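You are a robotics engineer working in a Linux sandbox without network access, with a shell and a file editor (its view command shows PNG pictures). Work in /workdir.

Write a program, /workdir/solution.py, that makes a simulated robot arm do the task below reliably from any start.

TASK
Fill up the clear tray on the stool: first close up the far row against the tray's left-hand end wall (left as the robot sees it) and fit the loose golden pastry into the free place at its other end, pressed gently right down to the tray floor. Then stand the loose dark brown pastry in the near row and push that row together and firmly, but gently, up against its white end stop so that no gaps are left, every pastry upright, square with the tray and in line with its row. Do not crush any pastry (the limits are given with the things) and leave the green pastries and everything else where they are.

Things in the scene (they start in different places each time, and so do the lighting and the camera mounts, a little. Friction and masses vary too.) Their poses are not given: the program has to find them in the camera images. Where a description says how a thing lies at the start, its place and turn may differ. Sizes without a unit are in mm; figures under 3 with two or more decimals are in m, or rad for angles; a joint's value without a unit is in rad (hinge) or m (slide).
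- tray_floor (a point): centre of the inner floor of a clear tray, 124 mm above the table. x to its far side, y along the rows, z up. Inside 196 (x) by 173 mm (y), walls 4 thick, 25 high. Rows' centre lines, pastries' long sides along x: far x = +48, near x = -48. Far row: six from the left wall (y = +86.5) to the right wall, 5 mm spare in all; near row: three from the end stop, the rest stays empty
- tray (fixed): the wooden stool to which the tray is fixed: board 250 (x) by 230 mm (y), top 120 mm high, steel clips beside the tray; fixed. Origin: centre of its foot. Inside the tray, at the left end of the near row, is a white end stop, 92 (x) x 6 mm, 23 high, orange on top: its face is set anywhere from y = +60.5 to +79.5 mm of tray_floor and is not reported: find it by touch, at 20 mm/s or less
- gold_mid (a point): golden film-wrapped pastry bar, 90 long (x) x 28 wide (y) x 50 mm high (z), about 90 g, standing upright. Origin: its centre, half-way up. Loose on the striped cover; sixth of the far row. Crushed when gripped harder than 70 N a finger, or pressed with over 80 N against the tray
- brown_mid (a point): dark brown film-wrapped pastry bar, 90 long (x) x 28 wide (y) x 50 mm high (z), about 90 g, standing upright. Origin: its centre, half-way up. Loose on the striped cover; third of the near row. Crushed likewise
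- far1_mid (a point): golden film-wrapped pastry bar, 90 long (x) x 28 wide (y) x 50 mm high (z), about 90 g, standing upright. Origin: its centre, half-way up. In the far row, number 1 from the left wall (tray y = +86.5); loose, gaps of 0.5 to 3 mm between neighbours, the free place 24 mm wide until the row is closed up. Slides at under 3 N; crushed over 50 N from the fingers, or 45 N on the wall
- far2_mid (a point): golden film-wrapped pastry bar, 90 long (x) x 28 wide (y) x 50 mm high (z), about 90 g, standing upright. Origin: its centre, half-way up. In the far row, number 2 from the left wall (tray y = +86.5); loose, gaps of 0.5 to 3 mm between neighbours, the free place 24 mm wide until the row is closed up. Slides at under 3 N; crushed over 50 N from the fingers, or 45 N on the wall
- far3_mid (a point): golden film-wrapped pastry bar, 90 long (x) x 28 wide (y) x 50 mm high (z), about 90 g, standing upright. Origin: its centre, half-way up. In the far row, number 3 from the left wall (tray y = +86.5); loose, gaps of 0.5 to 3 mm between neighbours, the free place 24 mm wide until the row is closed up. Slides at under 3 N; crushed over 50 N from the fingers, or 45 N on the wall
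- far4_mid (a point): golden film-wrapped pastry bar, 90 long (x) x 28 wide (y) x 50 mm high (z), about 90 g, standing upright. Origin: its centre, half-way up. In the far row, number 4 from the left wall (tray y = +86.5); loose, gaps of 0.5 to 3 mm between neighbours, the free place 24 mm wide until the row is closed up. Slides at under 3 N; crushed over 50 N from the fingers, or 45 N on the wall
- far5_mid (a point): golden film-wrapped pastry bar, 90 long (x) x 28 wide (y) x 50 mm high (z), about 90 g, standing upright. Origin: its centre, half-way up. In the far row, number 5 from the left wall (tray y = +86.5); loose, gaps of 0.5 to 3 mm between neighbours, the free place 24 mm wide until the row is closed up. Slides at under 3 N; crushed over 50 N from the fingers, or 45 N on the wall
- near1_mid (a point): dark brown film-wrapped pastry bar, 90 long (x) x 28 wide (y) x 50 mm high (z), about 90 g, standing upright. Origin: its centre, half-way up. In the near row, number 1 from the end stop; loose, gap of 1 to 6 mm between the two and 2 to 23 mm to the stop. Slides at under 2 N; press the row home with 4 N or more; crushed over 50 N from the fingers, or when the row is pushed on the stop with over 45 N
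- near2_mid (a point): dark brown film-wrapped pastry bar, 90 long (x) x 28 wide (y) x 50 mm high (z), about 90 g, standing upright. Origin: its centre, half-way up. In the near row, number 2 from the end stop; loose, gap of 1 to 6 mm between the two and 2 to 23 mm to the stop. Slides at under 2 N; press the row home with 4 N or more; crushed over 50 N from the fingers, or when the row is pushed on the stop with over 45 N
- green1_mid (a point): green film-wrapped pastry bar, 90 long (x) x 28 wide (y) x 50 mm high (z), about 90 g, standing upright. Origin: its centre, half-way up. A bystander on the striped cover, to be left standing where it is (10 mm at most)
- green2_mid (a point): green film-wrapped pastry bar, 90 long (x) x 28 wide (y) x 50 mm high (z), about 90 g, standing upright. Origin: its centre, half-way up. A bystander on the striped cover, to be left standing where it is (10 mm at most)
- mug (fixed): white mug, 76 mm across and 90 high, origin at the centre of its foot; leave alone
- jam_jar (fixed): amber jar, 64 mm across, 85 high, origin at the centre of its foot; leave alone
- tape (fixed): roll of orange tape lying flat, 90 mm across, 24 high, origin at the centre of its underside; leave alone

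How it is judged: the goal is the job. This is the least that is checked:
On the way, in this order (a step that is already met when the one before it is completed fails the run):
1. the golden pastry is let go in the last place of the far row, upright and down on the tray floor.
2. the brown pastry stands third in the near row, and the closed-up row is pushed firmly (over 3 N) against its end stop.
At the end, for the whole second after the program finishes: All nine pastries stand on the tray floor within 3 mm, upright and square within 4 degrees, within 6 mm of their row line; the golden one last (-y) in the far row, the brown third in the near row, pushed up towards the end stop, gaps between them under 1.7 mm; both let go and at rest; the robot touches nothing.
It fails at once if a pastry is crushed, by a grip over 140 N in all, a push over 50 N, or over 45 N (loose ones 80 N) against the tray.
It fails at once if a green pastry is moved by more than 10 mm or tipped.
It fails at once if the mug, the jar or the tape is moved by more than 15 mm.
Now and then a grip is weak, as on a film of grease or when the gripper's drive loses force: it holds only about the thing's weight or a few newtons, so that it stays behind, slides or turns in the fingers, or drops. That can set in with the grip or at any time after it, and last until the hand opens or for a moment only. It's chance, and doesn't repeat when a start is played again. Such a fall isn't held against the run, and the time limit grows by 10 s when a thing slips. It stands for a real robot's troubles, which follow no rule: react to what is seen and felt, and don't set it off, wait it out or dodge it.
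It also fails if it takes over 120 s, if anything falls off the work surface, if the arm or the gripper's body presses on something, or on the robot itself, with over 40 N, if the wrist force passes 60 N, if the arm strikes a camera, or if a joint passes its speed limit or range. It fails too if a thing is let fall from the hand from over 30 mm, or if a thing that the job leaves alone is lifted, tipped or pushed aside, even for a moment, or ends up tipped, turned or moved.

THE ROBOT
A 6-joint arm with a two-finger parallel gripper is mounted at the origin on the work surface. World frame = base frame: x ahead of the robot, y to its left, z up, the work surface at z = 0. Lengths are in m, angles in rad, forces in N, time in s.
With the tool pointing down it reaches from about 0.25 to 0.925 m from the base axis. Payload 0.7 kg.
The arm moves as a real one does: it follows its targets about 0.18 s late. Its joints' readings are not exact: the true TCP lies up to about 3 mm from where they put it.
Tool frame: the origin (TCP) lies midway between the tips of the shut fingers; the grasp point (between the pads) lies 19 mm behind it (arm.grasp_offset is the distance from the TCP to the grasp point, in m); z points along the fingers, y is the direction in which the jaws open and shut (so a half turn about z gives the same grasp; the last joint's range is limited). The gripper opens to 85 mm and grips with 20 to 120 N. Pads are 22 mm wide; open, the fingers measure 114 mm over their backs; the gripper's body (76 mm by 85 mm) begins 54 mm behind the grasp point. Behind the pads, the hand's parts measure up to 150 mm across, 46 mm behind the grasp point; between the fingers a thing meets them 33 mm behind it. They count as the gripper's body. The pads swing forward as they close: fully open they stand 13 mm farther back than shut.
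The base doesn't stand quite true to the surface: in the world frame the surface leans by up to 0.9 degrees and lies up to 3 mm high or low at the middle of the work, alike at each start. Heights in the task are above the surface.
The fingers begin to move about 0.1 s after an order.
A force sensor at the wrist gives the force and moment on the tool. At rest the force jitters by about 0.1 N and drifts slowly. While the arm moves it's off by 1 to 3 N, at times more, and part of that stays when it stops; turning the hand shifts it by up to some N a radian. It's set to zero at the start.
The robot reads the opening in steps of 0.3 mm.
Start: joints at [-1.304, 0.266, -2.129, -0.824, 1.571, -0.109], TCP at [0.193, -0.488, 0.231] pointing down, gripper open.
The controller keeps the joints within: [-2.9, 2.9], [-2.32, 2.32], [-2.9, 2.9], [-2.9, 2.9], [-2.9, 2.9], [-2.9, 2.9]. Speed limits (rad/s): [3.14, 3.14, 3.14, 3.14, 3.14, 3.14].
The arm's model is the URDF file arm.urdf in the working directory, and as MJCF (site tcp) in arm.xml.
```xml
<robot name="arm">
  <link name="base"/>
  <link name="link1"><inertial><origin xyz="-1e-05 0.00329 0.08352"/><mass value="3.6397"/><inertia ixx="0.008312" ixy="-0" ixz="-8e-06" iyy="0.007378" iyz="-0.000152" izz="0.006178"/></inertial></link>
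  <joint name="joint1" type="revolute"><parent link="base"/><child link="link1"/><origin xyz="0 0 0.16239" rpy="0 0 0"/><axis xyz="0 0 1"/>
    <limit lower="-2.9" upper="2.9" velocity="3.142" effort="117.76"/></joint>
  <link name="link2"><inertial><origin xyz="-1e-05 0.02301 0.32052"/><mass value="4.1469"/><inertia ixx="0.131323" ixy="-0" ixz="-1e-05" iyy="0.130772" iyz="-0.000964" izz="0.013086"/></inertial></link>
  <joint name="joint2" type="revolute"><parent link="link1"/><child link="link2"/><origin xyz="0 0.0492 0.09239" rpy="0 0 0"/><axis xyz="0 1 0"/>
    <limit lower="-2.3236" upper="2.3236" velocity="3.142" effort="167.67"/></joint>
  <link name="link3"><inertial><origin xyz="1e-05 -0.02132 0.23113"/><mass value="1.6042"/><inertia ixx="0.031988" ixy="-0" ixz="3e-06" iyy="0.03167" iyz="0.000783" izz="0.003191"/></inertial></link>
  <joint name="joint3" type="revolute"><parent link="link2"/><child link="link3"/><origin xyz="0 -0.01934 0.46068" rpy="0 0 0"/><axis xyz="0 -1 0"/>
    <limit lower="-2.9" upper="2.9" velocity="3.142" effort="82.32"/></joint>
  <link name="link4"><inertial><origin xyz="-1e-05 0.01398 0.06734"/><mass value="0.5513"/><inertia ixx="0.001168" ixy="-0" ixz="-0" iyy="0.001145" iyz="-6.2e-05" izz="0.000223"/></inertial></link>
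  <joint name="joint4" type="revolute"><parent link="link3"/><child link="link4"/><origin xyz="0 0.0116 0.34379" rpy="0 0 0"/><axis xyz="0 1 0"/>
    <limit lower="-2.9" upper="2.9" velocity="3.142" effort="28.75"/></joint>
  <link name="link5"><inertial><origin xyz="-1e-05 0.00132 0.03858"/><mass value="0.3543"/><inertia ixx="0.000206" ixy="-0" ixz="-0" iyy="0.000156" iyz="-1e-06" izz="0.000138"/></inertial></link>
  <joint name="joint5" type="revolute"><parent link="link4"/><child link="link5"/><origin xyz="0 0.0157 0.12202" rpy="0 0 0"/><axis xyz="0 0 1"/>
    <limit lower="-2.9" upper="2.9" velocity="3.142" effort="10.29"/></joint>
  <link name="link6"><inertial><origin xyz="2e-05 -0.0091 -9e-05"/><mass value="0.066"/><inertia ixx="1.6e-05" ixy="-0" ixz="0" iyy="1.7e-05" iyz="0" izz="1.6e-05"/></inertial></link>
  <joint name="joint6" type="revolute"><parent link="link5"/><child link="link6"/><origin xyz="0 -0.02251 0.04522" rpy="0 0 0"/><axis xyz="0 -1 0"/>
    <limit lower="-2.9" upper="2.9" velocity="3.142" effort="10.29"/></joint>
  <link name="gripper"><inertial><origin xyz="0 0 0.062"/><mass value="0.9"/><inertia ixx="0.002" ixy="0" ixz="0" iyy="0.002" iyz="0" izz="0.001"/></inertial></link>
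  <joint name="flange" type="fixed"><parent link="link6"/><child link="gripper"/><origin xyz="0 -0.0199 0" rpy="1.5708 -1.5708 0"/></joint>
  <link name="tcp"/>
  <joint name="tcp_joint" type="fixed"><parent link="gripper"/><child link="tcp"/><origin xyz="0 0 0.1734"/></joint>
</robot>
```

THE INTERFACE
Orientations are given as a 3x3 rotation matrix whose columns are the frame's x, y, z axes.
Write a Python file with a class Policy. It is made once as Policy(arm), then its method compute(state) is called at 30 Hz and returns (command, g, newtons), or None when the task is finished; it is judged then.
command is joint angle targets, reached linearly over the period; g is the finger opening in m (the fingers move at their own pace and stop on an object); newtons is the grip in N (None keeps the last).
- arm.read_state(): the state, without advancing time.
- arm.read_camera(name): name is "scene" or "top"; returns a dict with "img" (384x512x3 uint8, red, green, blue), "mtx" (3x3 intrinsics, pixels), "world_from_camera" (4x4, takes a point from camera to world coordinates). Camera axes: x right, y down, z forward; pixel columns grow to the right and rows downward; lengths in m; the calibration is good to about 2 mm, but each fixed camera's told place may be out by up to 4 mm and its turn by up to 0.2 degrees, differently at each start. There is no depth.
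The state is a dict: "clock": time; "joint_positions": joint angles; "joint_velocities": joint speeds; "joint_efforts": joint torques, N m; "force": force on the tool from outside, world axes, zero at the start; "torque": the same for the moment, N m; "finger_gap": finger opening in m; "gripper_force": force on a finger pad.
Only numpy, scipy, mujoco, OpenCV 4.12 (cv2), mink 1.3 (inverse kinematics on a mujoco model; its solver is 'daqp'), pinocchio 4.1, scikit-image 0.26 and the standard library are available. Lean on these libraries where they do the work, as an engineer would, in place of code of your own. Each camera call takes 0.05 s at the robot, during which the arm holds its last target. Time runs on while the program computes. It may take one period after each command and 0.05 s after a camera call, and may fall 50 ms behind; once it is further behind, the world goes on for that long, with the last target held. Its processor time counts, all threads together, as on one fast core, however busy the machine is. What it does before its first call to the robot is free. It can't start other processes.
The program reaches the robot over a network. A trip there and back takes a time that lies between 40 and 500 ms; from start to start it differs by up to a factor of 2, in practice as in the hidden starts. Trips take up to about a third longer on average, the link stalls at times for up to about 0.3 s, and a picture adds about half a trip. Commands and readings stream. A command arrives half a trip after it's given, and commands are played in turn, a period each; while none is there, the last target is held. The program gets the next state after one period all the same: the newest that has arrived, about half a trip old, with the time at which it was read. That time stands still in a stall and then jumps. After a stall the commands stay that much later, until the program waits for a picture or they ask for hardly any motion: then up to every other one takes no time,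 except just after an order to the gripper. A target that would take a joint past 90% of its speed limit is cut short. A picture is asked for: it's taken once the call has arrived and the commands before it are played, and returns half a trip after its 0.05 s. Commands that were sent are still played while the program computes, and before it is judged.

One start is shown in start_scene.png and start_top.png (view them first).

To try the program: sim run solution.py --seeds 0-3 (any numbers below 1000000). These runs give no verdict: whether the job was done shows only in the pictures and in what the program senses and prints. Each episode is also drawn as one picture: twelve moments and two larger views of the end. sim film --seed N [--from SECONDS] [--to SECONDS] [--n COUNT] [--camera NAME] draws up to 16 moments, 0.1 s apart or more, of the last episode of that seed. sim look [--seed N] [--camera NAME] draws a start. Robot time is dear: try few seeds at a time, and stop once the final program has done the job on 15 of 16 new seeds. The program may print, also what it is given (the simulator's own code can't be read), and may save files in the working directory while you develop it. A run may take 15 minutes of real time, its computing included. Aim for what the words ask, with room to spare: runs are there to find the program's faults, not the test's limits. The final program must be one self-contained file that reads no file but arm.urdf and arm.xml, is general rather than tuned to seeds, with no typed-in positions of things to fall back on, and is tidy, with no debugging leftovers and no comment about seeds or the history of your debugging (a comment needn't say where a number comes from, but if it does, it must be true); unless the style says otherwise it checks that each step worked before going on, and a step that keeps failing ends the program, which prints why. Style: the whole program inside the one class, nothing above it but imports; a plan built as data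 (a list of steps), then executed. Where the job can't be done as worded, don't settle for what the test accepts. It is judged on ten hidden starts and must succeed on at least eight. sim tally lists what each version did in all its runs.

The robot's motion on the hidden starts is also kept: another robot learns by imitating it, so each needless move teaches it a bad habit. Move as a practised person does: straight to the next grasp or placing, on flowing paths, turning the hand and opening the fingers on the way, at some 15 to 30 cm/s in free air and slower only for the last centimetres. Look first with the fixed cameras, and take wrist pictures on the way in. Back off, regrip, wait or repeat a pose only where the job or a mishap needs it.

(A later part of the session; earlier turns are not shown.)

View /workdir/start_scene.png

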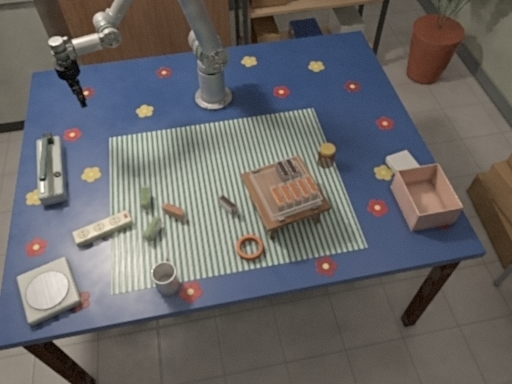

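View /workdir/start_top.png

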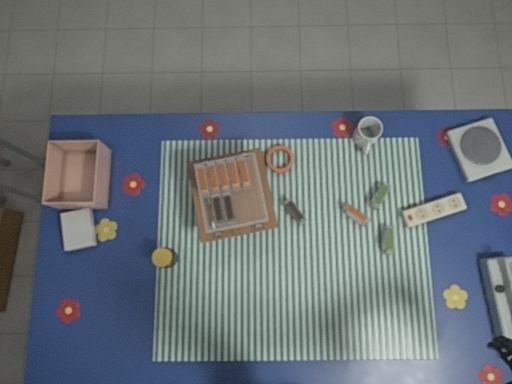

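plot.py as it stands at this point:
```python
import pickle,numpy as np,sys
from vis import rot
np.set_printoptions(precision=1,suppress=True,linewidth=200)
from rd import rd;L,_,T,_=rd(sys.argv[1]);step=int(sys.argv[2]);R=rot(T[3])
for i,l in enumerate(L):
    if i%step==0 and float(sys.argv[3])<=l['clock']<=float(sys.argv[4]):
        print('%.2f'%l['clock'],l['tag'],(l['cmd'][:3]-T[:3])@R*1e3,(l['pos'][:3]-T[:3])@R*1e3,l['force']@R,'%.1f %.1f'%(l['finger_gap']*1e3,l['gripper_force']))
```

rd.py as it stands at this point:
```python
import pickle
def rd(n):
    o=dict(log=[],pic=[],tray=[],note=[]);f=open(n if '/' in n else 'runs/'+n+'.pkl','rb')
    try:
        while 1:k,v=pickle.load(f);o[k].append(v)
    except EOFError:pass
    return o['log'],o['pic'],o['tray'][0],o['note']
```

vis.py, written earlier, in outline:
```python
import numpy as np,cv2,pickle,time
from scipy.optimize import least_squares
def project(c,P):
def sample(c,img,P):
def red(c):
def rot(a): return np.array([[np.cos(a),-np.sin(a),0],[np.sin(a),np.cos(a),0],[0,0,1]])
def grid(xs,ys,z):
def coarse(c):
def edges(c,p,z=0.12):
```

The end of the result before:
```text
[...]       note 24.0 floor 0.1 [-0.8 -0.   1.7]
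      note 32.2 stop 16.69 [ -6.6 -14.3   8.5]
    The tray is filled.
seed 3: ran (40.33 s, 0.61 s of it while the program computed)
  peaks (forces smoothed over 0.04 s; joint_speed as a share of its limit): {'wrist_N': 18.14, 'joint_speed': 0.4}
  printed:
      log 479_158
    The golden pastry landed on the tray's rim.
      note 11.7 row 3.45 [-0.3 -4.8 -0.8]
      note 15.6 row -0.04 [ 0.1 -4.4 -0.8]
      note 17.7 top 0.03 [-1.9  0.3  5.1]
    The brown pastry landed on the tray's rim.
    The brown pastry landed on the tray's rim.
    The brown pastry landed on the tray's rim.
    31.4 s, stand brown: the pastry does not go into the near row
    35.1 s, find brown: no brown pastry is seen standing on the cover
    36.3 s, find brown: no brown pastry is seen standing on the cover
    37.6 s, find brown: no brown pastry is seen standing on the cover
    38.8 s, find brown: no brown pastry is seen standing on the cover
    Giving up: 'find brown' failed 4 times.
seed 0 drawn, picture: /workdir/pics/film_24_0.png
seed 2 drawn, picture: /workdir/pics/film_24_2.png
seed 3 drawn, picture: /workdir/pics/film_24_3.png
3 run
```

```bash
cd /workdir; python plot.py 559_263 6 16 27.2; echo; python plot.py 479_158 8 6 31.4
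```

View /workdir/pics/film_24_0.png

```text
16.09 pick brown [ -30.9 -499.6  -95.5] [ -28.4 -499.4  -42.3] [-1.4 -0.8  0.1] 48.1 0.0
16.28 pick brown [ -30.9 -499.6  -99.9] [ -29.4 -500.5  -72.1] [-1.8 -1.1 -0.7] 48.1 0.0
16.48 pick brown [ -30.9 -499.6 -100. ] [ -29.8 -500.4  -89.1] [-1.3 -0.8 -0.5] 48.1 0.0
16.69 pick brown [ -30.9 -499.6 -100. ] [ -30.7 -500.   -97.8] [-2.2 -0.5 -0.3] 48.1 0.0
17.27 stand brown [ -30.9 -499.6  -90.3] [ -30.5 -500.1  -99.3] [-2.9 -1.1  7.7] 27.6 30.7
17.44 stand brown [ -30.9 -499.6  -53.5] [ -30.5 -500.1  -99.3] [-3.  -1.3  7.8] 27.6 30.7
17.68 stand brown [ -31.3 -491.5  -17.6] [ -33.1 -498.9  -93. ] [-2.4 -0.3 -2. ] 27.6 29.6
17.88 stand brown [ -32.5 -463.1    7.3] [ -34.5 -498.3  -59.3] [-1.3 -0.4 -1.3] 27.6 29.6
18.07 stand brown [ -34.5 -415.1   21.8] [ -35.8 -492.4  -25.2] [-2.  -0.6 -0.3] 27.6 29.6
18.27 stand brown [ -36.9 -360.9   35.8] [ -33.7 -468.7    1.4] [-1.4 -1.7 -0.8] 27.6 29.6
18.38 stand brown [ -39.2 -306.8   49.8] [ -33.7 -446.7   11.2] [-1.3 -0.7  0.2] 27.6 29.6
18.67 stand brown [ -41.5 -252.6   63.8] [ -36.3 -378.4   30. ] [-1.7 -1.  -1.3] 27.6 29.6
18.88 stand brown [ -43.8 -198.4   77.8] [ -41.2 -329.1   40.6] [-2.1 -0.  -1.4] 27.6 29.6
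19.07 stand brown [ -46.1 -144.3   91.8] [ -43.5 -278.2   53.4] [-2.7 -1.3 -1.1] 27.6 29.6
19.26 stand brown [-48.5 -90.1 105.7] [ -45.2 -226.8   66.6] [-2.7 -1.  -1.1] 27.6 29.6
19.44 stand brown [-50.  -50.8 108.7] [ -46.9 -177.5   79.3] [-2.  -0.5 -1.3] 27.6 29.6
19.67 stand brown [-50.  -40.3  94.5] [ -48.7 -117.    96.9] [-2.  -0.3 -1.6] 27.6 29.6
19.88 stand brown [-49.  -40.3  71.4] [-50.2 -68.9 107.4] [-2.4 -0.8 -1. ] 27.6 29.6
20.07 stand brown [-47.6 -40.3  60.6] [-51.1 -47.   99.7] [-1.9 -0.5 -1.6] 27.6 29.6
20.27 stand brown [-47.1 -40.3  56.7] [-47.2 -40.9  81.2] [-1.4 -1.1 -1. ] 27.6 29.6
20.48 stand brown [-47.1 -40.3  83.1] [-44.1 -39.1  69.2] [-6.6 -2.8 14.1] 27.6 31.4
20.68 stand brown [-47.1 -40.3  78.6] [-45.  -39.4  62.9] [-1.4 -0.6  7. ] 27.6 32.0
20.88 stand brown [-47.1 -40.3  78.6] [-47.6 -40.8  76.2] [-1.5 -0.8  0. ] 27.6 30.7
21.06 stand brown [-45.7 -40.3  78.6] [-47.5 -40.7  76.9] [-1.8 -0.8 -1. ] 27.6 30.7
21.26 stand brown [-43.1 -40.3  78.1] [-47.5 -40.7  77.4] [-1.6 -0.8 -1. ] 27.6 30.7
21.45 stand brown [-43.1 -40.3  76.5] [-46.  -40.   79.1] [-1.8 -0.5 -1. ] 27.6 30.7
21.66 stand brown [-43.1 -40.3  76.5] [-44.  -39.   80.9] [-1.7 -0.6 -0.8] 27.6 30.7
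21.86 stand brown [-43.1 -40.3  75.7] [-44.2 -39.1  78. ] [-1.5 -1.  -1. ] 27.6 30.7
22.07 stand brown [-43.1 -40.3  74.1] [-43.5 -39.1  77.1] [-1.7 -0.8 -0.8] 27.6 30.7
22.15 stand brown [-43.1 -40.3  74. ] [-43.1 -39.4  77. ] [-1.9 -0.6 -1. ] 27.6 30.7
22.42 stand brown [-43.1 -40.3  73. ] [-41.8 -39.6  76. ] [-1.7 -0.6 -0.8] 27.6 30.7
22.68 stand brown [-43.1 -40.3  71.7] [-42.7 -40.1  74.5] [-1.6 -1.1 -1. ] 27.6 30.7
22.87 stand brown [-43.1 -40.3  70.5] [-42.9 -40.3  73.5] [-1.2 -0.3 -0.8] 27.6 30.7
23.02 stand brown [-43.1 -40.3  69.5] [-43.  -40.3  72.5] [-1.8 -0.7 -0.5] 27.6 30.7
23.27 stand brown [-43.1 -40.3  68. ] [-43.1 -40.3  70.8] [-1.7 -0.7 -0.9] 27.6 30.7
23.46 stand brown [-43.1 -40.3  66.7] [-43.1 -40.3  69.7] [-1.7 -0.7 -0.6] 27.6 30.7
23.66 stand brown [-43.1 -40.3  65.3] [-43.1 -40.3  68.3] [-1.8 -0.9 -0.9] 27.6 30.7
23.88 stand brown [-43.1 -40.3  63.9] [-43.1 -40.3  66.8] [-1.7 -0.8 -0.3] 27.6 30.7
24.06 stand brown [-43.1 -40.3  62.5] [-43.1 -40.3  65.5] [-1.7 -0.8 -1.2] 27.6 30.7
24.06 stand brown [-43.1 -40.3  62.5] [-43.1 -40.3  65.5] [-1.7 -0.8 -1.2] 27.6 30.7
24.43 stand brown [-43.1 -40.3  71.7] [-42.8 -40.2  64.1] [-4.2 -1.4  4.1] 27.6 31.3
24.65 stand brown [-43.1 -40.3  67.2] [-42.6 -40.   63.9] [-7.6 -1.5  8.6] 27.6 31.9
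24.87 stand brown [-43.1 -40.3  67.2] [-43.8 -40.7  63.9] [-2.4 -0.7  3.5] 27.6 31.4
25.05 stand brown [-42.7 -40.3  67.2] [-44.4 -41.   63.8] [-2.9 -0.9  4.1] 27.6 31.4
25.27 stand brown [-39.1 -40.3  66.9] [-44.3 -41.   64.8] [-1.7 -0.8 -0.8] 27.6 30.7
25.48 stand brown [-39.1 -40.3  65.3] [-42.4 -40.4  66.8] [-1.6 -0.5 -1.2] 27.6 30.7
25.67 stand brown [-39.1 -40.3  64.8] [-39.3 -40.3  68.9] [-1.5 -0.8 -0.7] 27.6 30.7
25.78 stand brown [-39.1 -40.3  64.8] [-39.2 -40.4  68.6] [-1.6 -0.5 -0.5] 27.6 30.7
26.07 stand brown [-39.1 -40.3  63.7] [-38.8 -40.1  65.7] [-2.4 -0.9  0.9] 27.6 30.9
26.27 stand brown [-39.1 -40.3  62.6] [-38.5 -40.   65.6] [-3.3 -1.2  2.1] 27.6 31.0
26.44 stand brown [-39.1 -40.3  73.1] [-38.  -39.7  65.5] [-5.9 -1.4  6.3] 27.6 31.6
26.62 stand brown [-39.1 -40.3  68.6] [-37.6 -39.5  65.5] [-2.2 -0.   6.8] 27.6 31.8
26.85 stand brown [-39.1 -40.3  68.6] [-40.  -40.8  67.6] [-2.1 -0.9 -1.3] 27.6 30.7
26.92 stand brown [-36.8 -40.3  68.6] [-40.  -40.8  67.6] [-1.6 -0.9 -1. ] 27.6 30.7

6.18 close far row [ 48.1 -90.4  69.6] [  61.9 -143.7   63.3] [ 0.  -0.9 -0.9] 27.3 31.6
6.47 close far row [ 48.1 -83.5  65.7] [  48.5 -106.8   73.8] [-1.  -0.2 -1.7] 27.3 31.6
6.72 close far row [ 48.1 -78.7  65.7] [ 48.1 -90.4  70.6] [-0.6  0.3 -1.4] 27.3 31.5
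6.99 close far row [ 48.1 -73.9  65.7] [ 48.  -82.7  65.9] [-0.2 -0.3 -1.5] 27.3 31.5
7.28 close far row [ 48.1 -71.2  65.7] [ 47.5 -77.2  65.3] [-0.3 -0.4 -1.2] 27.3 31.5
7.52 close far row [ 48.1 -70.8  65.7] [ 47.  -73.   64.8] [-0.3 -0.  -1.7] 27.3 31.5
7.76 close far row [ 48.1 -69.2  65.7] [ 46.9 -71.3  64.7] [-0.5 -0.3 -1.3] 27.3 31.5
8.05 fit gold [ 48.1 -69.2  64.1] [ 48.1 -70.2  65.6] [-0.4 -0.5 -1.2] 27.3 31.5
8.32 fit gold [ 48.1 -69.2  62.3] [ 48.2 -69.3  65.4] [-0.6 -0.9 -1.2] 27.3 31.5
8.60 fit gold [ 48.1 -69.2  61. ] [ 49.  -69.2  64. ] [-0.5 -0.4 -1.3] 27.3 31.5
8.80 fit gold [ 48.1 -69.2  60.4] [ 49.8 -69.2  63.4] [-0.6 -0.3 -1.2] 27.3 31.5
9.08 fit gold [ 48.1 -69.2  58.5] [ 48.7 -69.2  61.4] [-0.3  0.3 -1.4] 27.3 31.5
9.41 fit gold [ 48.1 -69.2  69.1] [ 49.  -69.2  60.8] [-1.8  0.4  4.2] 27.3 32.2
9.68 fit gold [ 48.1 -69.2  64.8] [ 50.  -69.2  60.6] [-2.9 -0.1 10.4] 27.3 32.9
9.93 fit gold [ 48.1 -69.2  64.8] [ 45.2 -69.2  62.8] [-1.  -0.4 -0.9] 27.3 31.5
10.20 fit gold [ 48.1 -67.9  64.8] [ 46.9 -69.2  64.3] [-0.6 -0.2 -1.1] 27.3 31.5
10.47 fit gold [ 48.1 -66.9  64.8] [ 47.9 -69.2  65.1] [-0.8 -0.3 -1.5] 27.3 31.5
10.72 fit gold [ 48.1 -65.4  64.8] [ 48.1 -67.6  65.4] [-0.3 -0.7 -1.9] 27.3 31.5
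11.00 fit gold [ 48.1 -64.2  64.8] [ 48.2 -66.4  65.6] [-0.3 -0.8 -1.5] 27.3 31.5
11.24 fit gold [ 48.1 -63.   64.8] [ 48.3 -65.2  65.3] [-0.5 -0.9 -1.1] 27.3 31.5
11.53 fit gold [ 48.1 -62.1  64.8] [ 48.3 -64.3  65. ] [-0.5 -2.9 -1.1] 27.3 31.6
11.77 fit gold [ 48.1 -69.9  64.8] [ 48.4 -64.   65. ] [-0.6 -6.7 -0.6] 27.3 31.6
12.07 fit gold [ 48.1 -65.5  64.8] [ 48.5 -63.8  65.1] [-0.1 -6.6 -1. ] 27.3 31.6
12.35 fit gold [ 48.1 -65.5  64.8] [ 48.8 -65.   65.1] [-0.4  0.  -1.4] 27.3 31.5
12.62 fit gold [ 48.1 -65.5  63. ] [ 48.8 -65.   65.1] [-0.4 -0.  -1.3] 27.3 31.5
12.86 fit gold [ 48.1 -65.5  61.8] [ 48.8 -65.   65.1] [-0.6 -0.  -1.7] 27.3 31.5
13.11 fit gold [ 48.1 -65.5  60.8] [ 48.5 -65.   63.5] [-0.6  0.2 -1.5] 27.3 31.5
13.38 fit gold [ 48.1 -65.5  59. ] [ 48.3 -65.6  62. ] [-0.4 -0.  -1.1] 27.3 31.5
13.64 fit gold [ 48.1 -65.5  57.4] [ 48.2 -65.6  60.4] [-0.1  0.2 -1.2] 27.3 31.5
13.94 fit gold [ 48.1 -65.5  55.7] [ 48.2 -65.6  58.5] [-0.6  0.1 -1.2] 27.3 31.5
14.19 fit gold [ 48.1 -65.5  54. ] [ 48.2 -65.6  57. ] [-0.5  0.2 -1.2] 27.3 31.5
14.44 fit gold [ 48.1 -65.3  53. ] [ 48.1 -65.6  55.5] [-0.4  0.1 -1.3] 27.3 31.5
14.73 fit gold [ 48.1 -63.6  53. ] [ 48.1 -65.6  53.7] [-0.7  0.3 -1.1] 27.3 31.5
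14.93 fit gold [ 48.1 -63.2  53. ] [ 48.2 -65.6  53. ] [-0.7 -0.  -1.2] 27.3 31.5
15.28 fit gold [ 48.1 -62.6  53. ] [ 48.2 -65.6  52.9] [-0.7  0.  -1.3] 27.3 31.5
15.53 fit gold [ 48.1 -61.3  53. ] [ 48.  -64.2  52.8] [-0.2 -3.  -1.1] 27.3 31.5
15.77 fit gold [ 47.9 -64.1  53. ] [ 47.9 -64.   52.8] [ 0.3 -6.9 -0.5] 27.3 31.6
16.05 fit gold [ 47.9 -64.1  53. ] [ 47.9 -63.8  52.8] [ 0.4 -9.2 -0.5] 27.3 31.6
16.35 press gold [ 47.9 -64.1  52.7] [ 47.9 -63.   52.9] [-0.3 -0.1 -0.2] 34.1 0.0
16.59 press gold [ 47.9 -64.1  51.1] [ 47.9 -62.9  52.9] [-0.6 -0.1 -0.1] 20.8 0.0
16.88 press gold [ 47.9 -64.1  51. ] [ 48.5 -62.8  53.1] [-0.5  0.  -0.4] 0.0 0.0
17.14 press gold [ 47.9 -64.1  49.3] [ 48.  -63.6  51.3] [-0.4  0.3 -0.4] 0.0 0.0
17.41 press gold [ 47.9 -64.1  48.8] [ 48.  -64.1  50.4] [-0.4  0.1  0. ] 0.0 0.0
17.67 press gold [ 47.9 -64.1  48.2] [ 48.5 -64.1  50.1] [-1.4 -0.   4.2] 0.0 2.2
17.93 pick brown [ 47.9 -64.1  58. ] [ 49.2 -64.   50. ] [-2.3 -0.   8.2] 0.0 4.2
18.18 pick brown [ 45.7 -78.4  75.8] [ 49.4 -64.2  50. ] [-1.9 -5.6 10.7] 1.3 5.7
18.48 pick brown [  36.1 -139.8   67.2] [ 44.9 -65.5  59.4] [-0.3  0.9  0.1] 45.8 0.0
18.74 pick brown [  24.8 -211.8   51.9] [ 46.2 -90.8  75.9] [-0.   1.1  0.1] 48.1 0.0
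19.01 pick brown [  13.5 -283.7   36.6] [  36.4 -156.1   68.1] [-0.6  0.2  0.2] 48.1 0.0
19.27 pick brown [   2.3 -355.7   21.3] [  25.4 -227.1   53.7] [-0.7 -0.1  0.1] 48.1 0.0
19.53 pick brown [  -7.6 -418.4    5. ] [  12.3 -295.    37.5] [ 0.1 -0.1 -0.3] 48.1 0.0
19.78 pick brown [ -12.3 -448.8  -29.8] [   0.9 -361.8   22.5] [-0.1 -1.6  0.2] 48.1 0.0
20.07 pick brown [ -12.7 -451.3  -75.5] [  -8.9 -424.7    2.3] [-0.5 -0.  -0.3] 48.1 0.0
20.30 pick brown [ -12.7 -451.3  -94.1] [ -12.2 -447.5  -28.9] [-1.1  0.6 -0.7] 48.1 0.0
20.58 pick brown [ -12.7 -451.3  -99. ] [ -11.  -452.9  -72.7] [-0.3  0.  -0.3] 48.1 0.0
20.88 pick brown [ -12.7 -451.3  -99. ] [ -12.  -452.1  -94. ] [-0.3  0.3 -0.1] 48.1 0.0
21.55 stand brown [ -12.7 -451.3  -89.2] [ -12.3 -451.8  -98.3] [-1.1 -0.   4.7] 27.3 30.8
21.82 stand brown [ -12.8 -450.7  -38.8] [ -12.3 -451.8  -98.3] [-0.9 -0.1  6.2] 27.3 31.0
22.02 stand brown [ -14.9 -427.5    1.5] [ -14.4 -450.1  -88.4] [-0.6  0.  -2.3] 27.3 30.1
22.35 stand brown [ -20.2 -369.5   24.3] [ -16.7 -447.5  -30.9] [-1.6  0.2 -0.7] 27.3 30.1
22.57 stand brown [ -26.7 -298.1   44.5] [ -17.2 -426.6    1.3] [-0.7 -0.5 -0.2] 27.3 30.2
22.89 stand brown [ -33.3 -226.7   64.8] [ -23.3 -352.3   28.8] [-1.2  0.2 -1. ] 27.3 30.2
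23.13 stand brown [ -39.8 -155.4   85. ] [ -28.6 -287.8   47.4] [-0.2 -0.1 -0.8] 27.3 30.2
23.41 stand brown [-46.3 -84.2 105.1] [ -34.7 -214.2   68.3] [-0.  -0.4 -1.2] 27.3 30.1
23.65 stand brown [-50.1 -40.4 105.5] [ -40.8 -149.4   86.2] [ 0.3  0.  -0.5] 27.3 30.1
23.93 stand brown [-49.5 -36.6  77.2] [-49.6 -77.3 103. ] [0.1 0.8 0. ] 27.3 30.1
24.18 stand brown [-47.7 -36.6  60.5] [-50.2 -43.8 103.4] [-0.3  0.7 -0.1] 27.3 30.2
24.47 stand brown [-47.2 -36.6  56.7] [-47.6 -38.8  75.8] [-4.5  0.3 10.6] 27.3 30.8
24.75 stand brown [-47.2 -36.6  77.3] [-44.8 -38.4  63.6] [-4.9 -0.1 10.5] 27.3 32.3
24.98 stand brown [-47.2 -36.6  77.3] [-49.7 -38.9  69.6] [-0.7  1.  -1. ] 27.3 31.2
25.29 stand brown [-44.8 -36.6  77.3] [-48.  -37.4  76.4] [-0.   0.3 -1. ] 27.3 31.2
25.55 stand brown [-43.2 -36.6  75.9] [-47.4 -36.7  77. ] [-0.6  0.1 -1.1] 27.3 31.2
25.82 stand brown [-43.2 -36.6  75.1] [-43.4 -36.3  79.1] [-0.1  0.  -1. ] 27.3 31.2
26.09 stand brown [-43.2 -36.6  73.4] [-43.2 -36.3  75.8] [-0.5  0.4 -1.5] 27.3 31.2
26.35 stand brown [-43.2 -36.6  72.5] [-42.2 -36.2  75.5] [-0.5  0.3 -1.1] 27.3 31.2
26.61 stand brown [-43.2 -36.6  71.4] [-42.2 -36.2  73.8] [-0.4 -0.1 -1.1] 27.3 31.2
26.85 stand brown [-43.2 -36.6  69.6] [-42.9 -36.2  72.6] [-0.3  0.  -1.2] 27.3 31.2
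27.13 stand brown [-43.2 -36.6  68. ] [-43.2 -36.3  71. ] [-0.5 -0.2 -1. ] 27.3 31.2
27.39 stand brown [-43.2 -36.6  66.4] [-43.2 -36.3  69.4] [-0.5  0.2 -1.1] 27.3 31.2
27.66 stand brown [-43.2 -36.6  64.8] [-43.3 -36.3  67.7] [-0.6 -0.3 -1.1] 27.3 31.2
27.96 stand brown [-43.2 -36.6  63.2] [-43.2 -36.3  66.2] [-0.4 -0.4 -0.8] 27.3 31.2
28.22 stand brown [-43.2 -36.6  61.7] [-43.3 -36.3  64.4] [-0.4 -0.  -1. ] 27.3 31.2
28.48 stand brown [-43.2 -36.6  60.1] [-43.1 -36.3  63.1] [-1.8 -0.   1.9] 27.3 31.5
28.73 stand brown [-43.2 -36.6  66. ] [-42.2 -36.2  62.7] [-7.2 -0.1 11.9] 27.3 32.8
29.01 stand brown [-43.2 -36.6  66. ] [-45.  -36.4  62.5] [-0.3 -0.1  0.1] 27.3 31.4
29.27 stand brown [-41.8 -36.6  66. ] [-45.1 -36.5  64. ] [-0.5 -0.1 -1. ] 27.3 31.3
29.55 stand brown [-39.2 -36.6  65. ] [-43.8 -36.7  64.9] [-0.2 -0.1 -1.1] 27.3 31.2
29.77 stand brown [-39.2 -36.6  63.6] [-40.1 -36.4  67.4] [-0.2  0.3 -1. ] 27.3 31.2
30.06 stand brown [-39.2 -36.6  63.1] [-38.9 -36.6  66.1] [-0.4  0.3 -0.9] 27.3 31.2
30.34 stand brown [-39.2 -36.6  61.5] [-38.2 -36.6  64.5] [-1.  -0.2  0.5] 27.3 31.3
30.62 stand brown [-39.2 -36.6  71.1] [-37.  -36.5  64.4] [-5.4 -0.2  8.2] 27.3 32.3
30.84 stand brown [-39.2 -36.6  67.4] [-36.4 -36.4  64.3] [-3.7  0.3  9.9] 27.3 32.7
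31.11 stand brown [-39.2 -36.6  67.4] [-40.4 -36.8  66.2] [ 0.1  0.1 -0.7] 27.3 31.2
31.38 stand brown [-39.8 -36.8  66.7] [-39.8 -36.8  66.7] [-0.3  0.1 -1.1] 27.3 31.2
```

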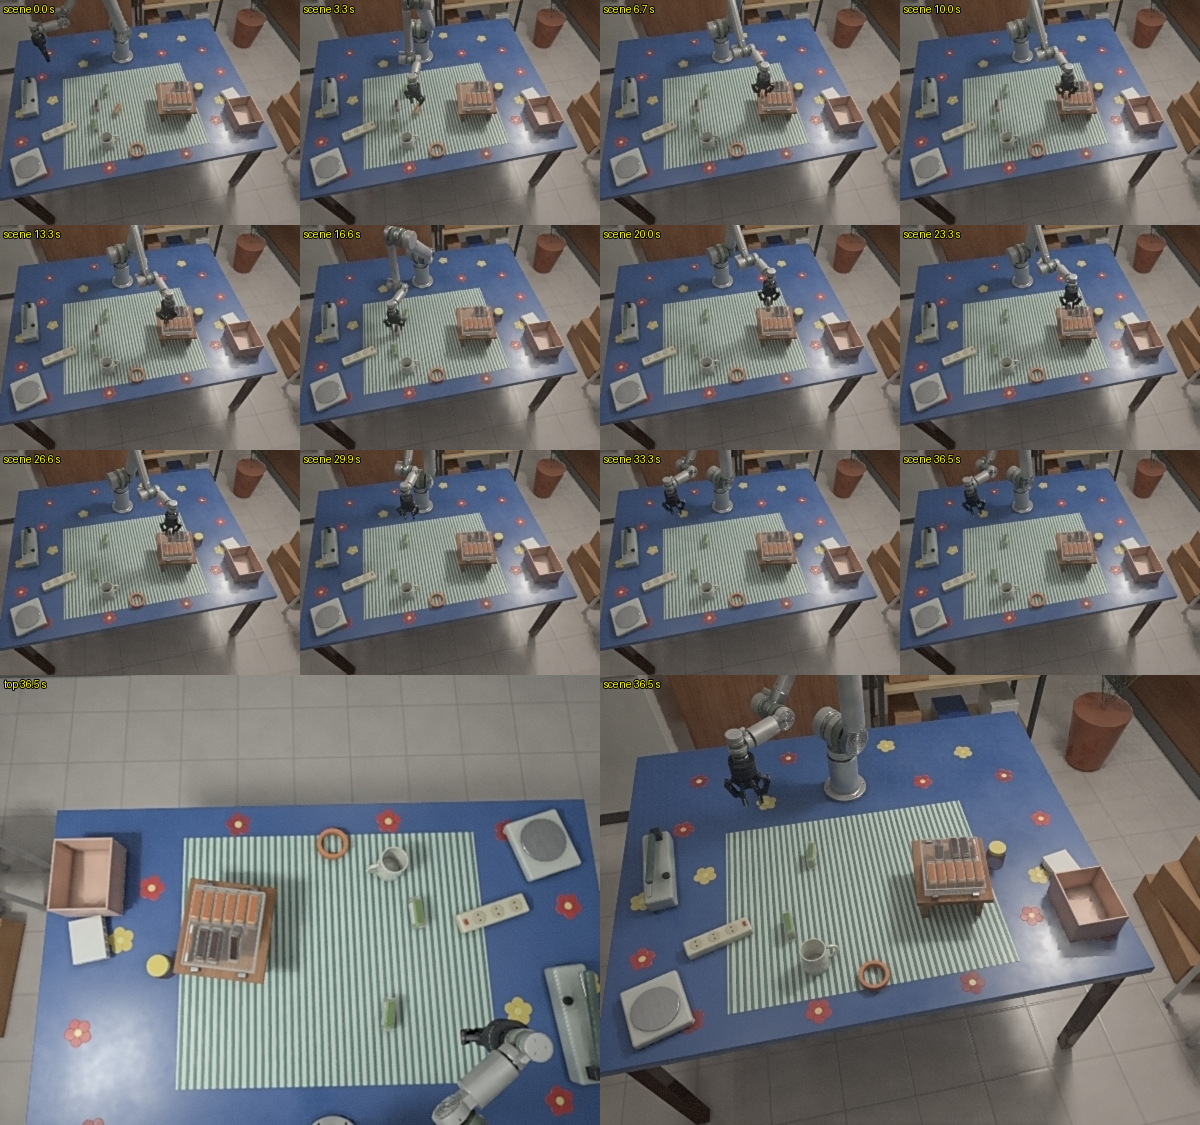

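```bash
cd /workdir; cat > cap.py <<'E'
import numpy as np,cv2,glob,solution,pickle
from rd import rd
np.set_printoptions(precision=1,suppress=True,linewidth=200)
class Arm:
    def read_camera(s,n): return s.c
def view(d):
    a=Arm();a.c=d;p=solution.Policy(a);return p,p.look()
def cap(p,v,pose,H=.24,Rs=np.arange(.019,.028,.0005)):
    A=p.attitude(pose);c=pose[:3]+A[:,2]*H
    out=np.arctan2(c[1],c[0]);th=out+np.radians(np.arange(-120,121,5))
    im=np.log(v['img'].astype('f4')+10);v['gx']=cv2.Sobel(im,-1,1,0);v['l']=im
    off=np.arange(-.012,.0121,.0005);O=p.grid(off,off).reshape(-1,3);dirs=np.c_[np.cos(th),np.sin(th),0*th]
    best=[]
    for R in Rs:
        a=p.sample(v,'l',c+O[:,None]+dirs*(R-.0012));b=p.sample(v,'l',c+O[:,None]+dirs*(R+.0012))
        s=np.sqrt(np.linalg.norm(a-b,axis=-1)).mean(1);best.append((s.max(),R,*O[s.argmax()][:2]))
    return np.array(max(best)),c
if __name__=='__main__':
  ims=[]
  for f in sorted(glob.glob('runs/*.pkl')):
    L,P,T,N=rd(f);print(f,'shift',L[-1]['shift']*1e3)
    for d in P[1:]:
        p,v=view(d);p.tray=T;pose=p.forward(d['q'])
        if d['tag'].startswith(('pick','insp')):
            b,c=cap(p,v,pose);print('  ',d['tag'],pose[:3]*1e3,'cap',b*[100,1e3,1e3,1e3])
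            im=p.sample(v,'img',p.grid(np.arange(.05,-.05,-.0005),np.arange(.05,-.05,-.0005))+c);cv2.circle(im,(int(100-b[3]*2e3),int(100-b[2]*2e3)),int(b[1]*2e3),(255,0,0));ims.append(im)
        if d is P[-1] or d['tag']=='pick brown':
            g=np.array([p.in_tray(p.centre_on(lambda X:p.sample(v,'red',X),p.at(.048,.0725-.028*k,0)[:4],.044,(.046,.014)))[:2]*1e3 for k in range(6)]);print('   gold',g.T.ravel())
    ims.append(p.sample(v,'img',p.grid(np.arange(.1,-.1,-.001),np.arange(.1,-.1,-.001),.046)@p.turn(T[3]).T+T[:3]))
  ims=[i[:200,:200] for i in ims];ims+=[ims[0]*0]*(-len(ims)%8)
  cv2.imwrite('z1.png',np.vstack([np.hstack(ims[j:j+8]) for j in range(0,len(ims),8)])[...,::-1])
E
python cap.py
```

View /workdir/z1.png

```text
runs/479_158.pkl shift [-0.2  3.4  0. ]
   pick gold [593.5 -50.3  34.6] cap [58.7 26.5 -4.5  0. ]
   pick brown [ 491.2 -293.    25.3] cap [52.1 27.5 -7.5 12. ]
   gold [ 46.8  49.5  49.4  48.3  46.3  43.1  72.4  44.6  16.8 -11.5 -39.9 -65.4]
   gold [ 46.7  49.8  49.5  48.3  52.3  51.4  72.5  44.5  16.7 -11.6 -39.8 -68. ]
runs/559_263.pkl shift [-0.  -0.3 -0. ]
   pick gold [ 516.1 -102.9   33.7] cap [61.1 26.5 -2.   6. ]
   pick brown [ 456.3 -226.4   25.5] cap [56.7 27.5 -3.  11.5]
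   gold [ 49.1  48.2  49.2  49.1  46.9  51.9  73.8  44.7  16.9 -11.6 -40.1 -66.1]
   gold [ 49.3  48.1  49.3  49.   54.   52.7  73.8  44.7  17.  -11.7 -40.5 -66.4]
runs/561_268.pkl shift [0.1 0.7 0. ]
   pick gold [ 650.5 -124.7   34.4] cap [59.9 26.  -8.   9. ]
   pick brown [ 546.5 -100.5   26.8] cap [59.  27.  -3.   7.5]
   gold [ 48.9  47.6  48.8  49.2  48.2  51.1  73.   45.1  16.8 -11.3 -40.7 -65.3]
   inspect [459.9  80.2 234.8] cap [104.2  26.5   3.    0.5]
   gold [ 48.9  47.7  48.8  49.4  48.3  51.2  73.   45.1  16.8 -11.2 -40.6 -65.3]
```

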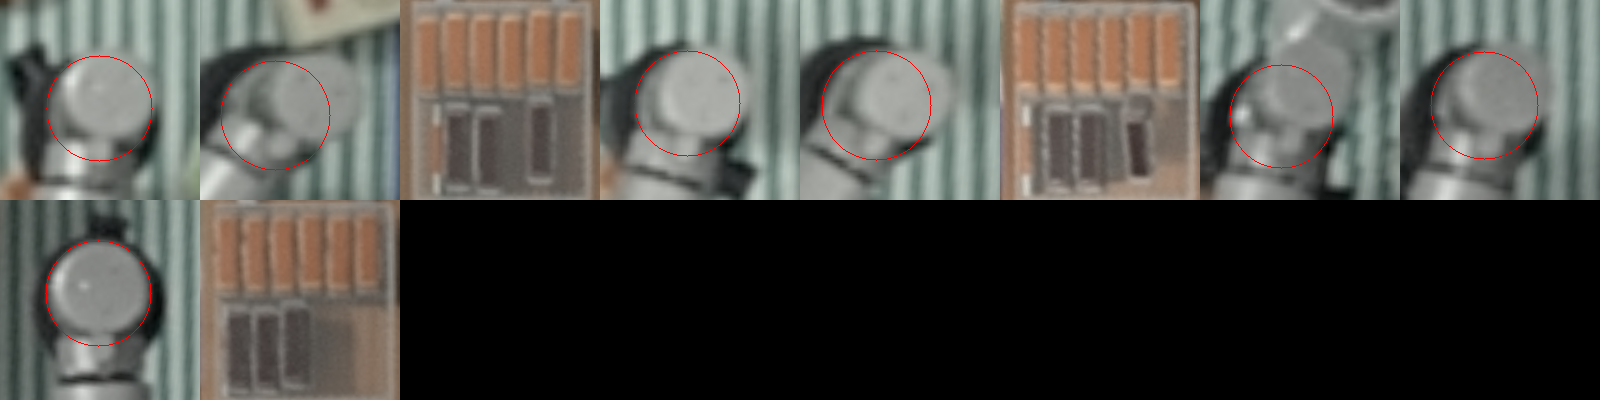

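```bash
cd /workdir; cat > t2.py <<'E'
from cap import *
ims=[]
def tr(d,T):
    p,v=view(d);G=p.grid(np.arange(.11,-.11,-.00035),np.arange(.1,-.1,-.00035),.048)@p.turn(T[3]).T+T[:3]
    from vis import project
    uv=project(v,G).astype('f4');im=cv2.remap(v['img'],uv,None,cv2.INTER_CUBIC)
    for x in(48+35,48-35,-48+35,-48-35): im[int((110-x)/.35),::5]=(0,255,255)
    r=np.clip(p.sample(v,'red',G)*500+30,0,255).astype('u1');return np.vstack([im,np.dstack([r]*3)])
L,P,T,_=pickle.load(open('old1.pkl','rb'));ims.append(tr(P[-1],T))
for f,k in(('561_268',-1),('479_158',2),):
    L,P,T,N=rd(f);ims.append(tr(P[k],T))
cv2.imwrite('z1.png',np.hstack(ims)[...,::-1])
E
python t2.py
```

View /workdir/z1.png

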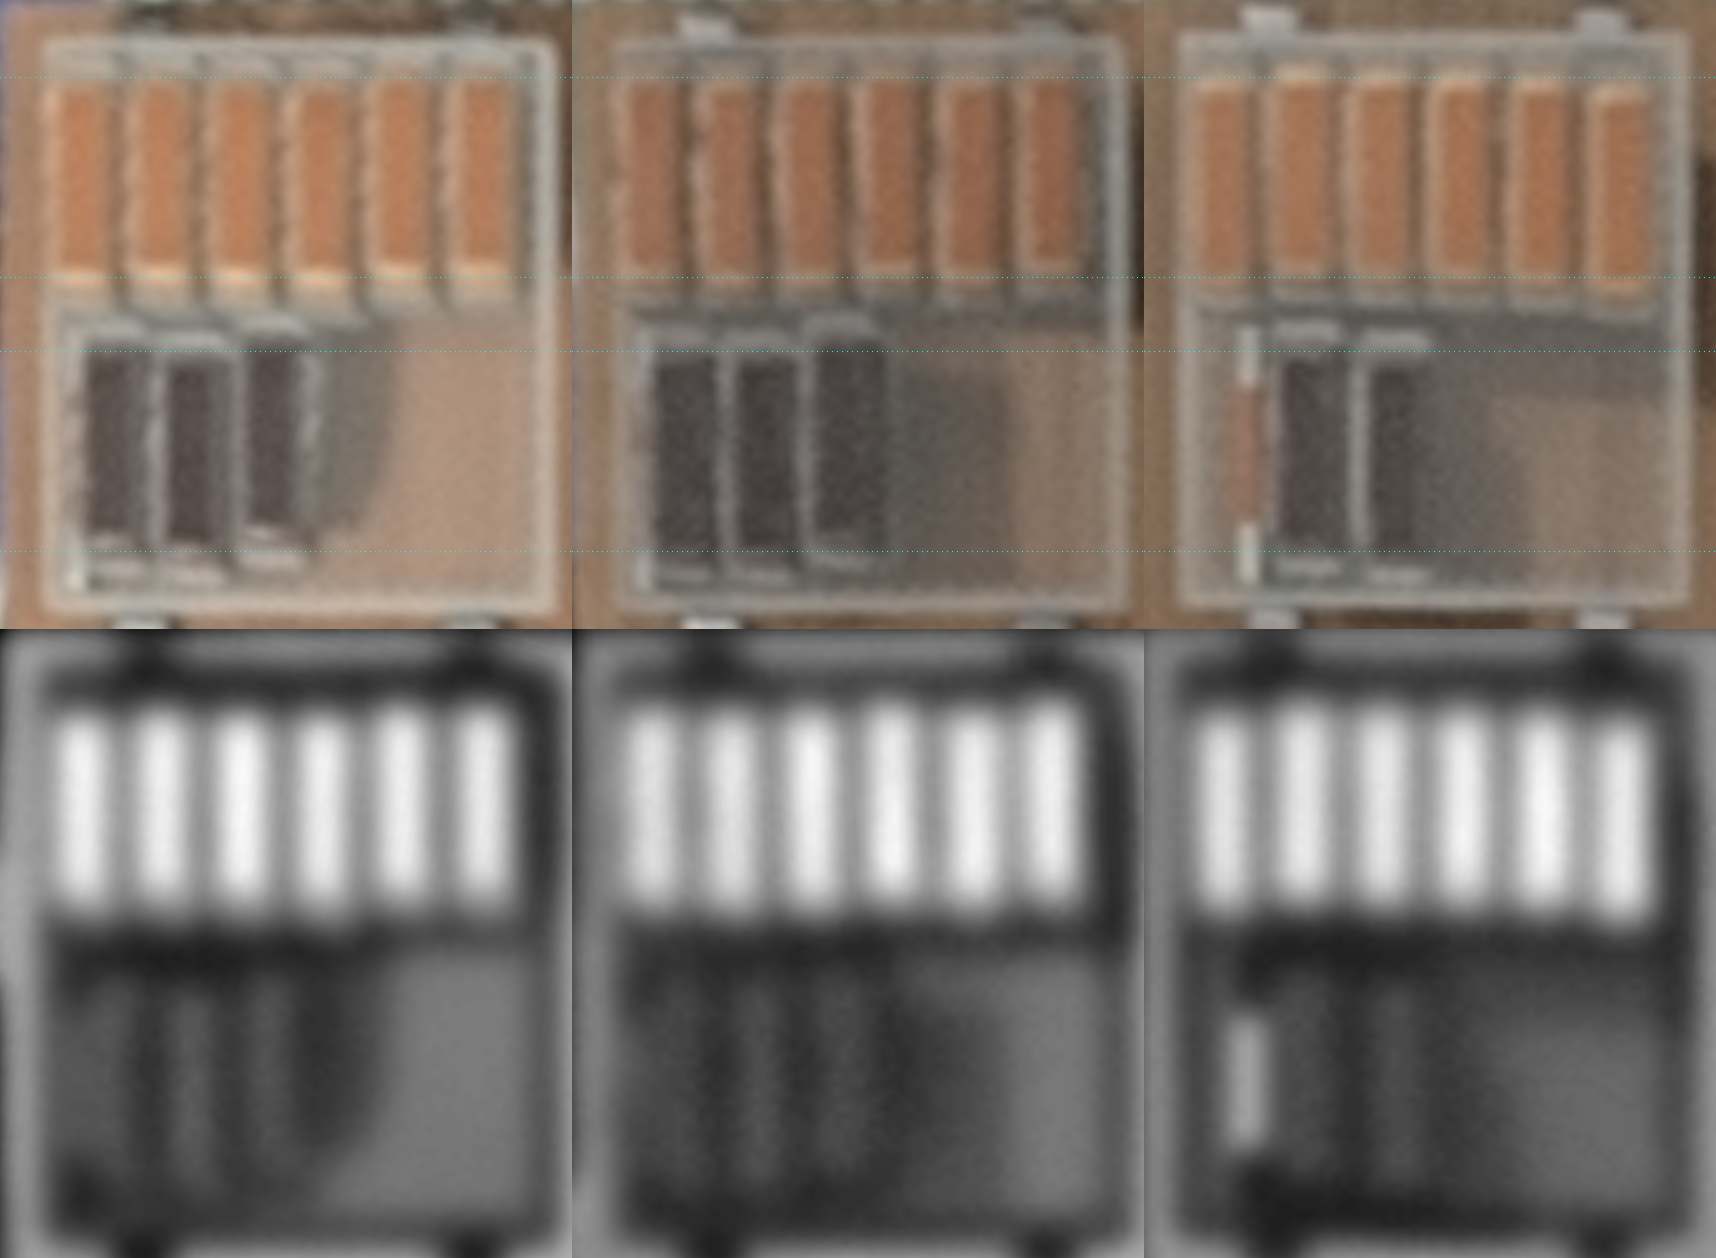

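```bash
cd /workdir; cat > caltail.py <<'E'

import pickle
_P=Policy
class Policy(_P):
    def execute(s):
        yield from s.survey(); T=s.tray
        yield from s.pick('gold'); G=s.grip.copy(); s.grip=None
        boxes=s.obstacles(); out=[]
        spots=[]
        for x,y,a in((.38,-.33,0),(.66,-.34,1.5),(.38,-.05,-1.5),(.66,-.02,0),(.33,.30,0)):
            c=[np.array([x+dx,y+dy,0,a,0,0]) for dx in np.arange(-.08,.081,.02) for dy in np.arange(-.08,.081,.02)]
            for p in c: p[2]=s.surface(*p[:2])+G[2]+.0005
            s.grip=G; ol=s.hand_outline(.05); s.grip=None
            room=s.clearance(np.array(c),ol,boxes); ok=[p for p,r in zip(c,room) if r>.022 and p[0]<.69 and p[0]>.3 and not(p[1]<-.33 and p[0]>.5) and p[1]<.33]
            if ok: spots.append(min(ok,key=lambda p:np.hypot(p[0]-x,p[1]-y)))
        tp=s.at(-.05,-.042,G[2]+.0005); spots.append(tp)
        for p in spots:
            def hi(q): r=q.copy(); r[2]=.235; return r
            yield from s.glide([s.target,hi(s.target),hi(p),p+[0,0,.06,0,0,0]],guarded=False,rounding=.03)
            yield from s.glide([s.target,p],speed=.04,guarded=False); yield from s.pause(.9)
            pose=s.pose.copy(); s.gap=.042; yield from s.pause(.4)
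            away=hi(p); away[:2]=(.33,-.42) if p[1]>-.2 else (.3,.05)
            yield from s.glide([s.target,hi(p),away],guarded=False,rounding=.03); yield from s.pause(.3)
            v=s.look(); out.append((pose,{k:v[k] for k in('img','mtx','world_from_camera')}))
            pickle.dump((T,G,out),open('cal_%d.pkl'%(T[0]*1e3),'wb'))
            if p is tp: break
            yield from s.glide([s.target,hi(p),p],guarded=False,rounding=.03); yield from s.pause(.8); s.gap=0; yield from s.pause(.6)
E
cat solution.py caltail.py > cal.py; sim run cal.py --seeds 0,2,3; cat > calev.py <<'E'
from cap import *
for f in sorted(glob.glob('cal_*.pkl')):
    T,G,out=pickle.load(open(f,'rb'));print(f,T[:2],G*1e3)
    for pose,d in out:
        p,v=view(d);p.tray=T;tr=pose[2]>.1;q=pose[:4].copy();q[2]-=G[2];q[:3]-=p.turn(q[3])@[G[0],0,0]
        s=p.centre_on(lambda X:p.sample(v,'red',X),q,.042,(.05,.02) if tr else(.056,.026))
        print('  ',q[:3]*1e3,'yaw %.0f'%np.degrees(q[3]),'seen-robot',(s-q)*[1e3,1e3,0,57.3])
E
python calev.py
```

```text
seed 0: ran (76.18 s, 0.14 s of it while the program computed)
  peaks (forces smoothed over 0.04 s; joint_speed as a share of its limit): {'wrist_N': 7.9, 'joint_speed': 0.53}
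seed 2: ran (76.53 s, 0.23 s of it while the program computed)
  peaks (forces smoothed over 0.04 s; joint_speed as a share of its limit): {'wrist_N': 22.05, 'joint_speed': 0.53}
seed 3: ran (93.21 s, 0.23 s of it while the program computed)
  peaks (forces smoothed over 0.04 s; joint_speed as a share of its limit): {'wrist_N': 24.84, 'joint_speed': 0.51}
seed 0 drawn, picture: /workdir/pics/film_27_0.png
seed 2 drawn, picture: /workdir/pics/film_27_2.png
seed 3 drawn, picture: /workdir/pics/film_27_3.png
3 run
cal_479.pkl [0.5 0.2] [ 0.2  0.  35.7  0.   0.   0. ]
   [ 379.8 -330.    -3.8] yaw -0 seen-robot [-4.7 -2.   0.  -1.1]
   [ 660.2 -320.3   -1.5] yaw 86 seen-robot [-2.9 -6.9  0.  -1. ]
   [380.2 -49.9  -1.6] yaw -86 seen-robot [-0.8  0.9  0.  -1.8]
   [660.3 -19.7   0.8] yaw 0 seen-robot [20.7 -2.6  0.   2.9]
   [309.9 320.2   0.4] yaw 0 seen-robot [-2.  -3.8  0.  -0.1]
   [435.9 114.8 128.3] yaw 3 seen-robot [-3.6 -3.1  0.   0.1]
cal_559.pkl [0.6 0.3] [ 0.4  0.  35.7  0.   0.   0. ]
   [ 379.6 -330.    -3.8] yaw -0 seen-robot [-0.4  2.2  0.   0.7]
   [380.1 -49.7  -1.7] yaw -86 seen-robot [2.9 2.2 0.  0.5]
   [660.1 -19.7   0.8] yaw 0 seen-robot [ 0.3 -1.2  0.  -0. ]
   [329.7 300.2   0.4] yaw 0 seen-robot [3.9 0.4 0.  0.3]
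   [503.9 229.6 125.4] yaw -8 seen-robot [3.9 0.2 0.  1.6]
cal_561.pkl [0.6 0.3] [ 0.3  0.  35.6  0.   0.   0. ]
   [ 380.9 -331.5   -1.1] yaw -0 seen-robot [-0.3  2.1  0.  -1. ]
   [380.2 -49.7  -1.7] yaw -86 seen-robot [ 3.6  1.4  0.  -1.5]
   [660.1 -19.8   0.8] yaw 0 seen-robot [ 1.5 -1.5  0.  -0.8]
   [329.7 300.2   0.4] yaw 0 seen-robot [ 3.7 -1.   0.   0. ]
   [509.3 233.7 129.2] yaw -7 seen-robot [ 2.7 -0.6  0.   0.7]
```

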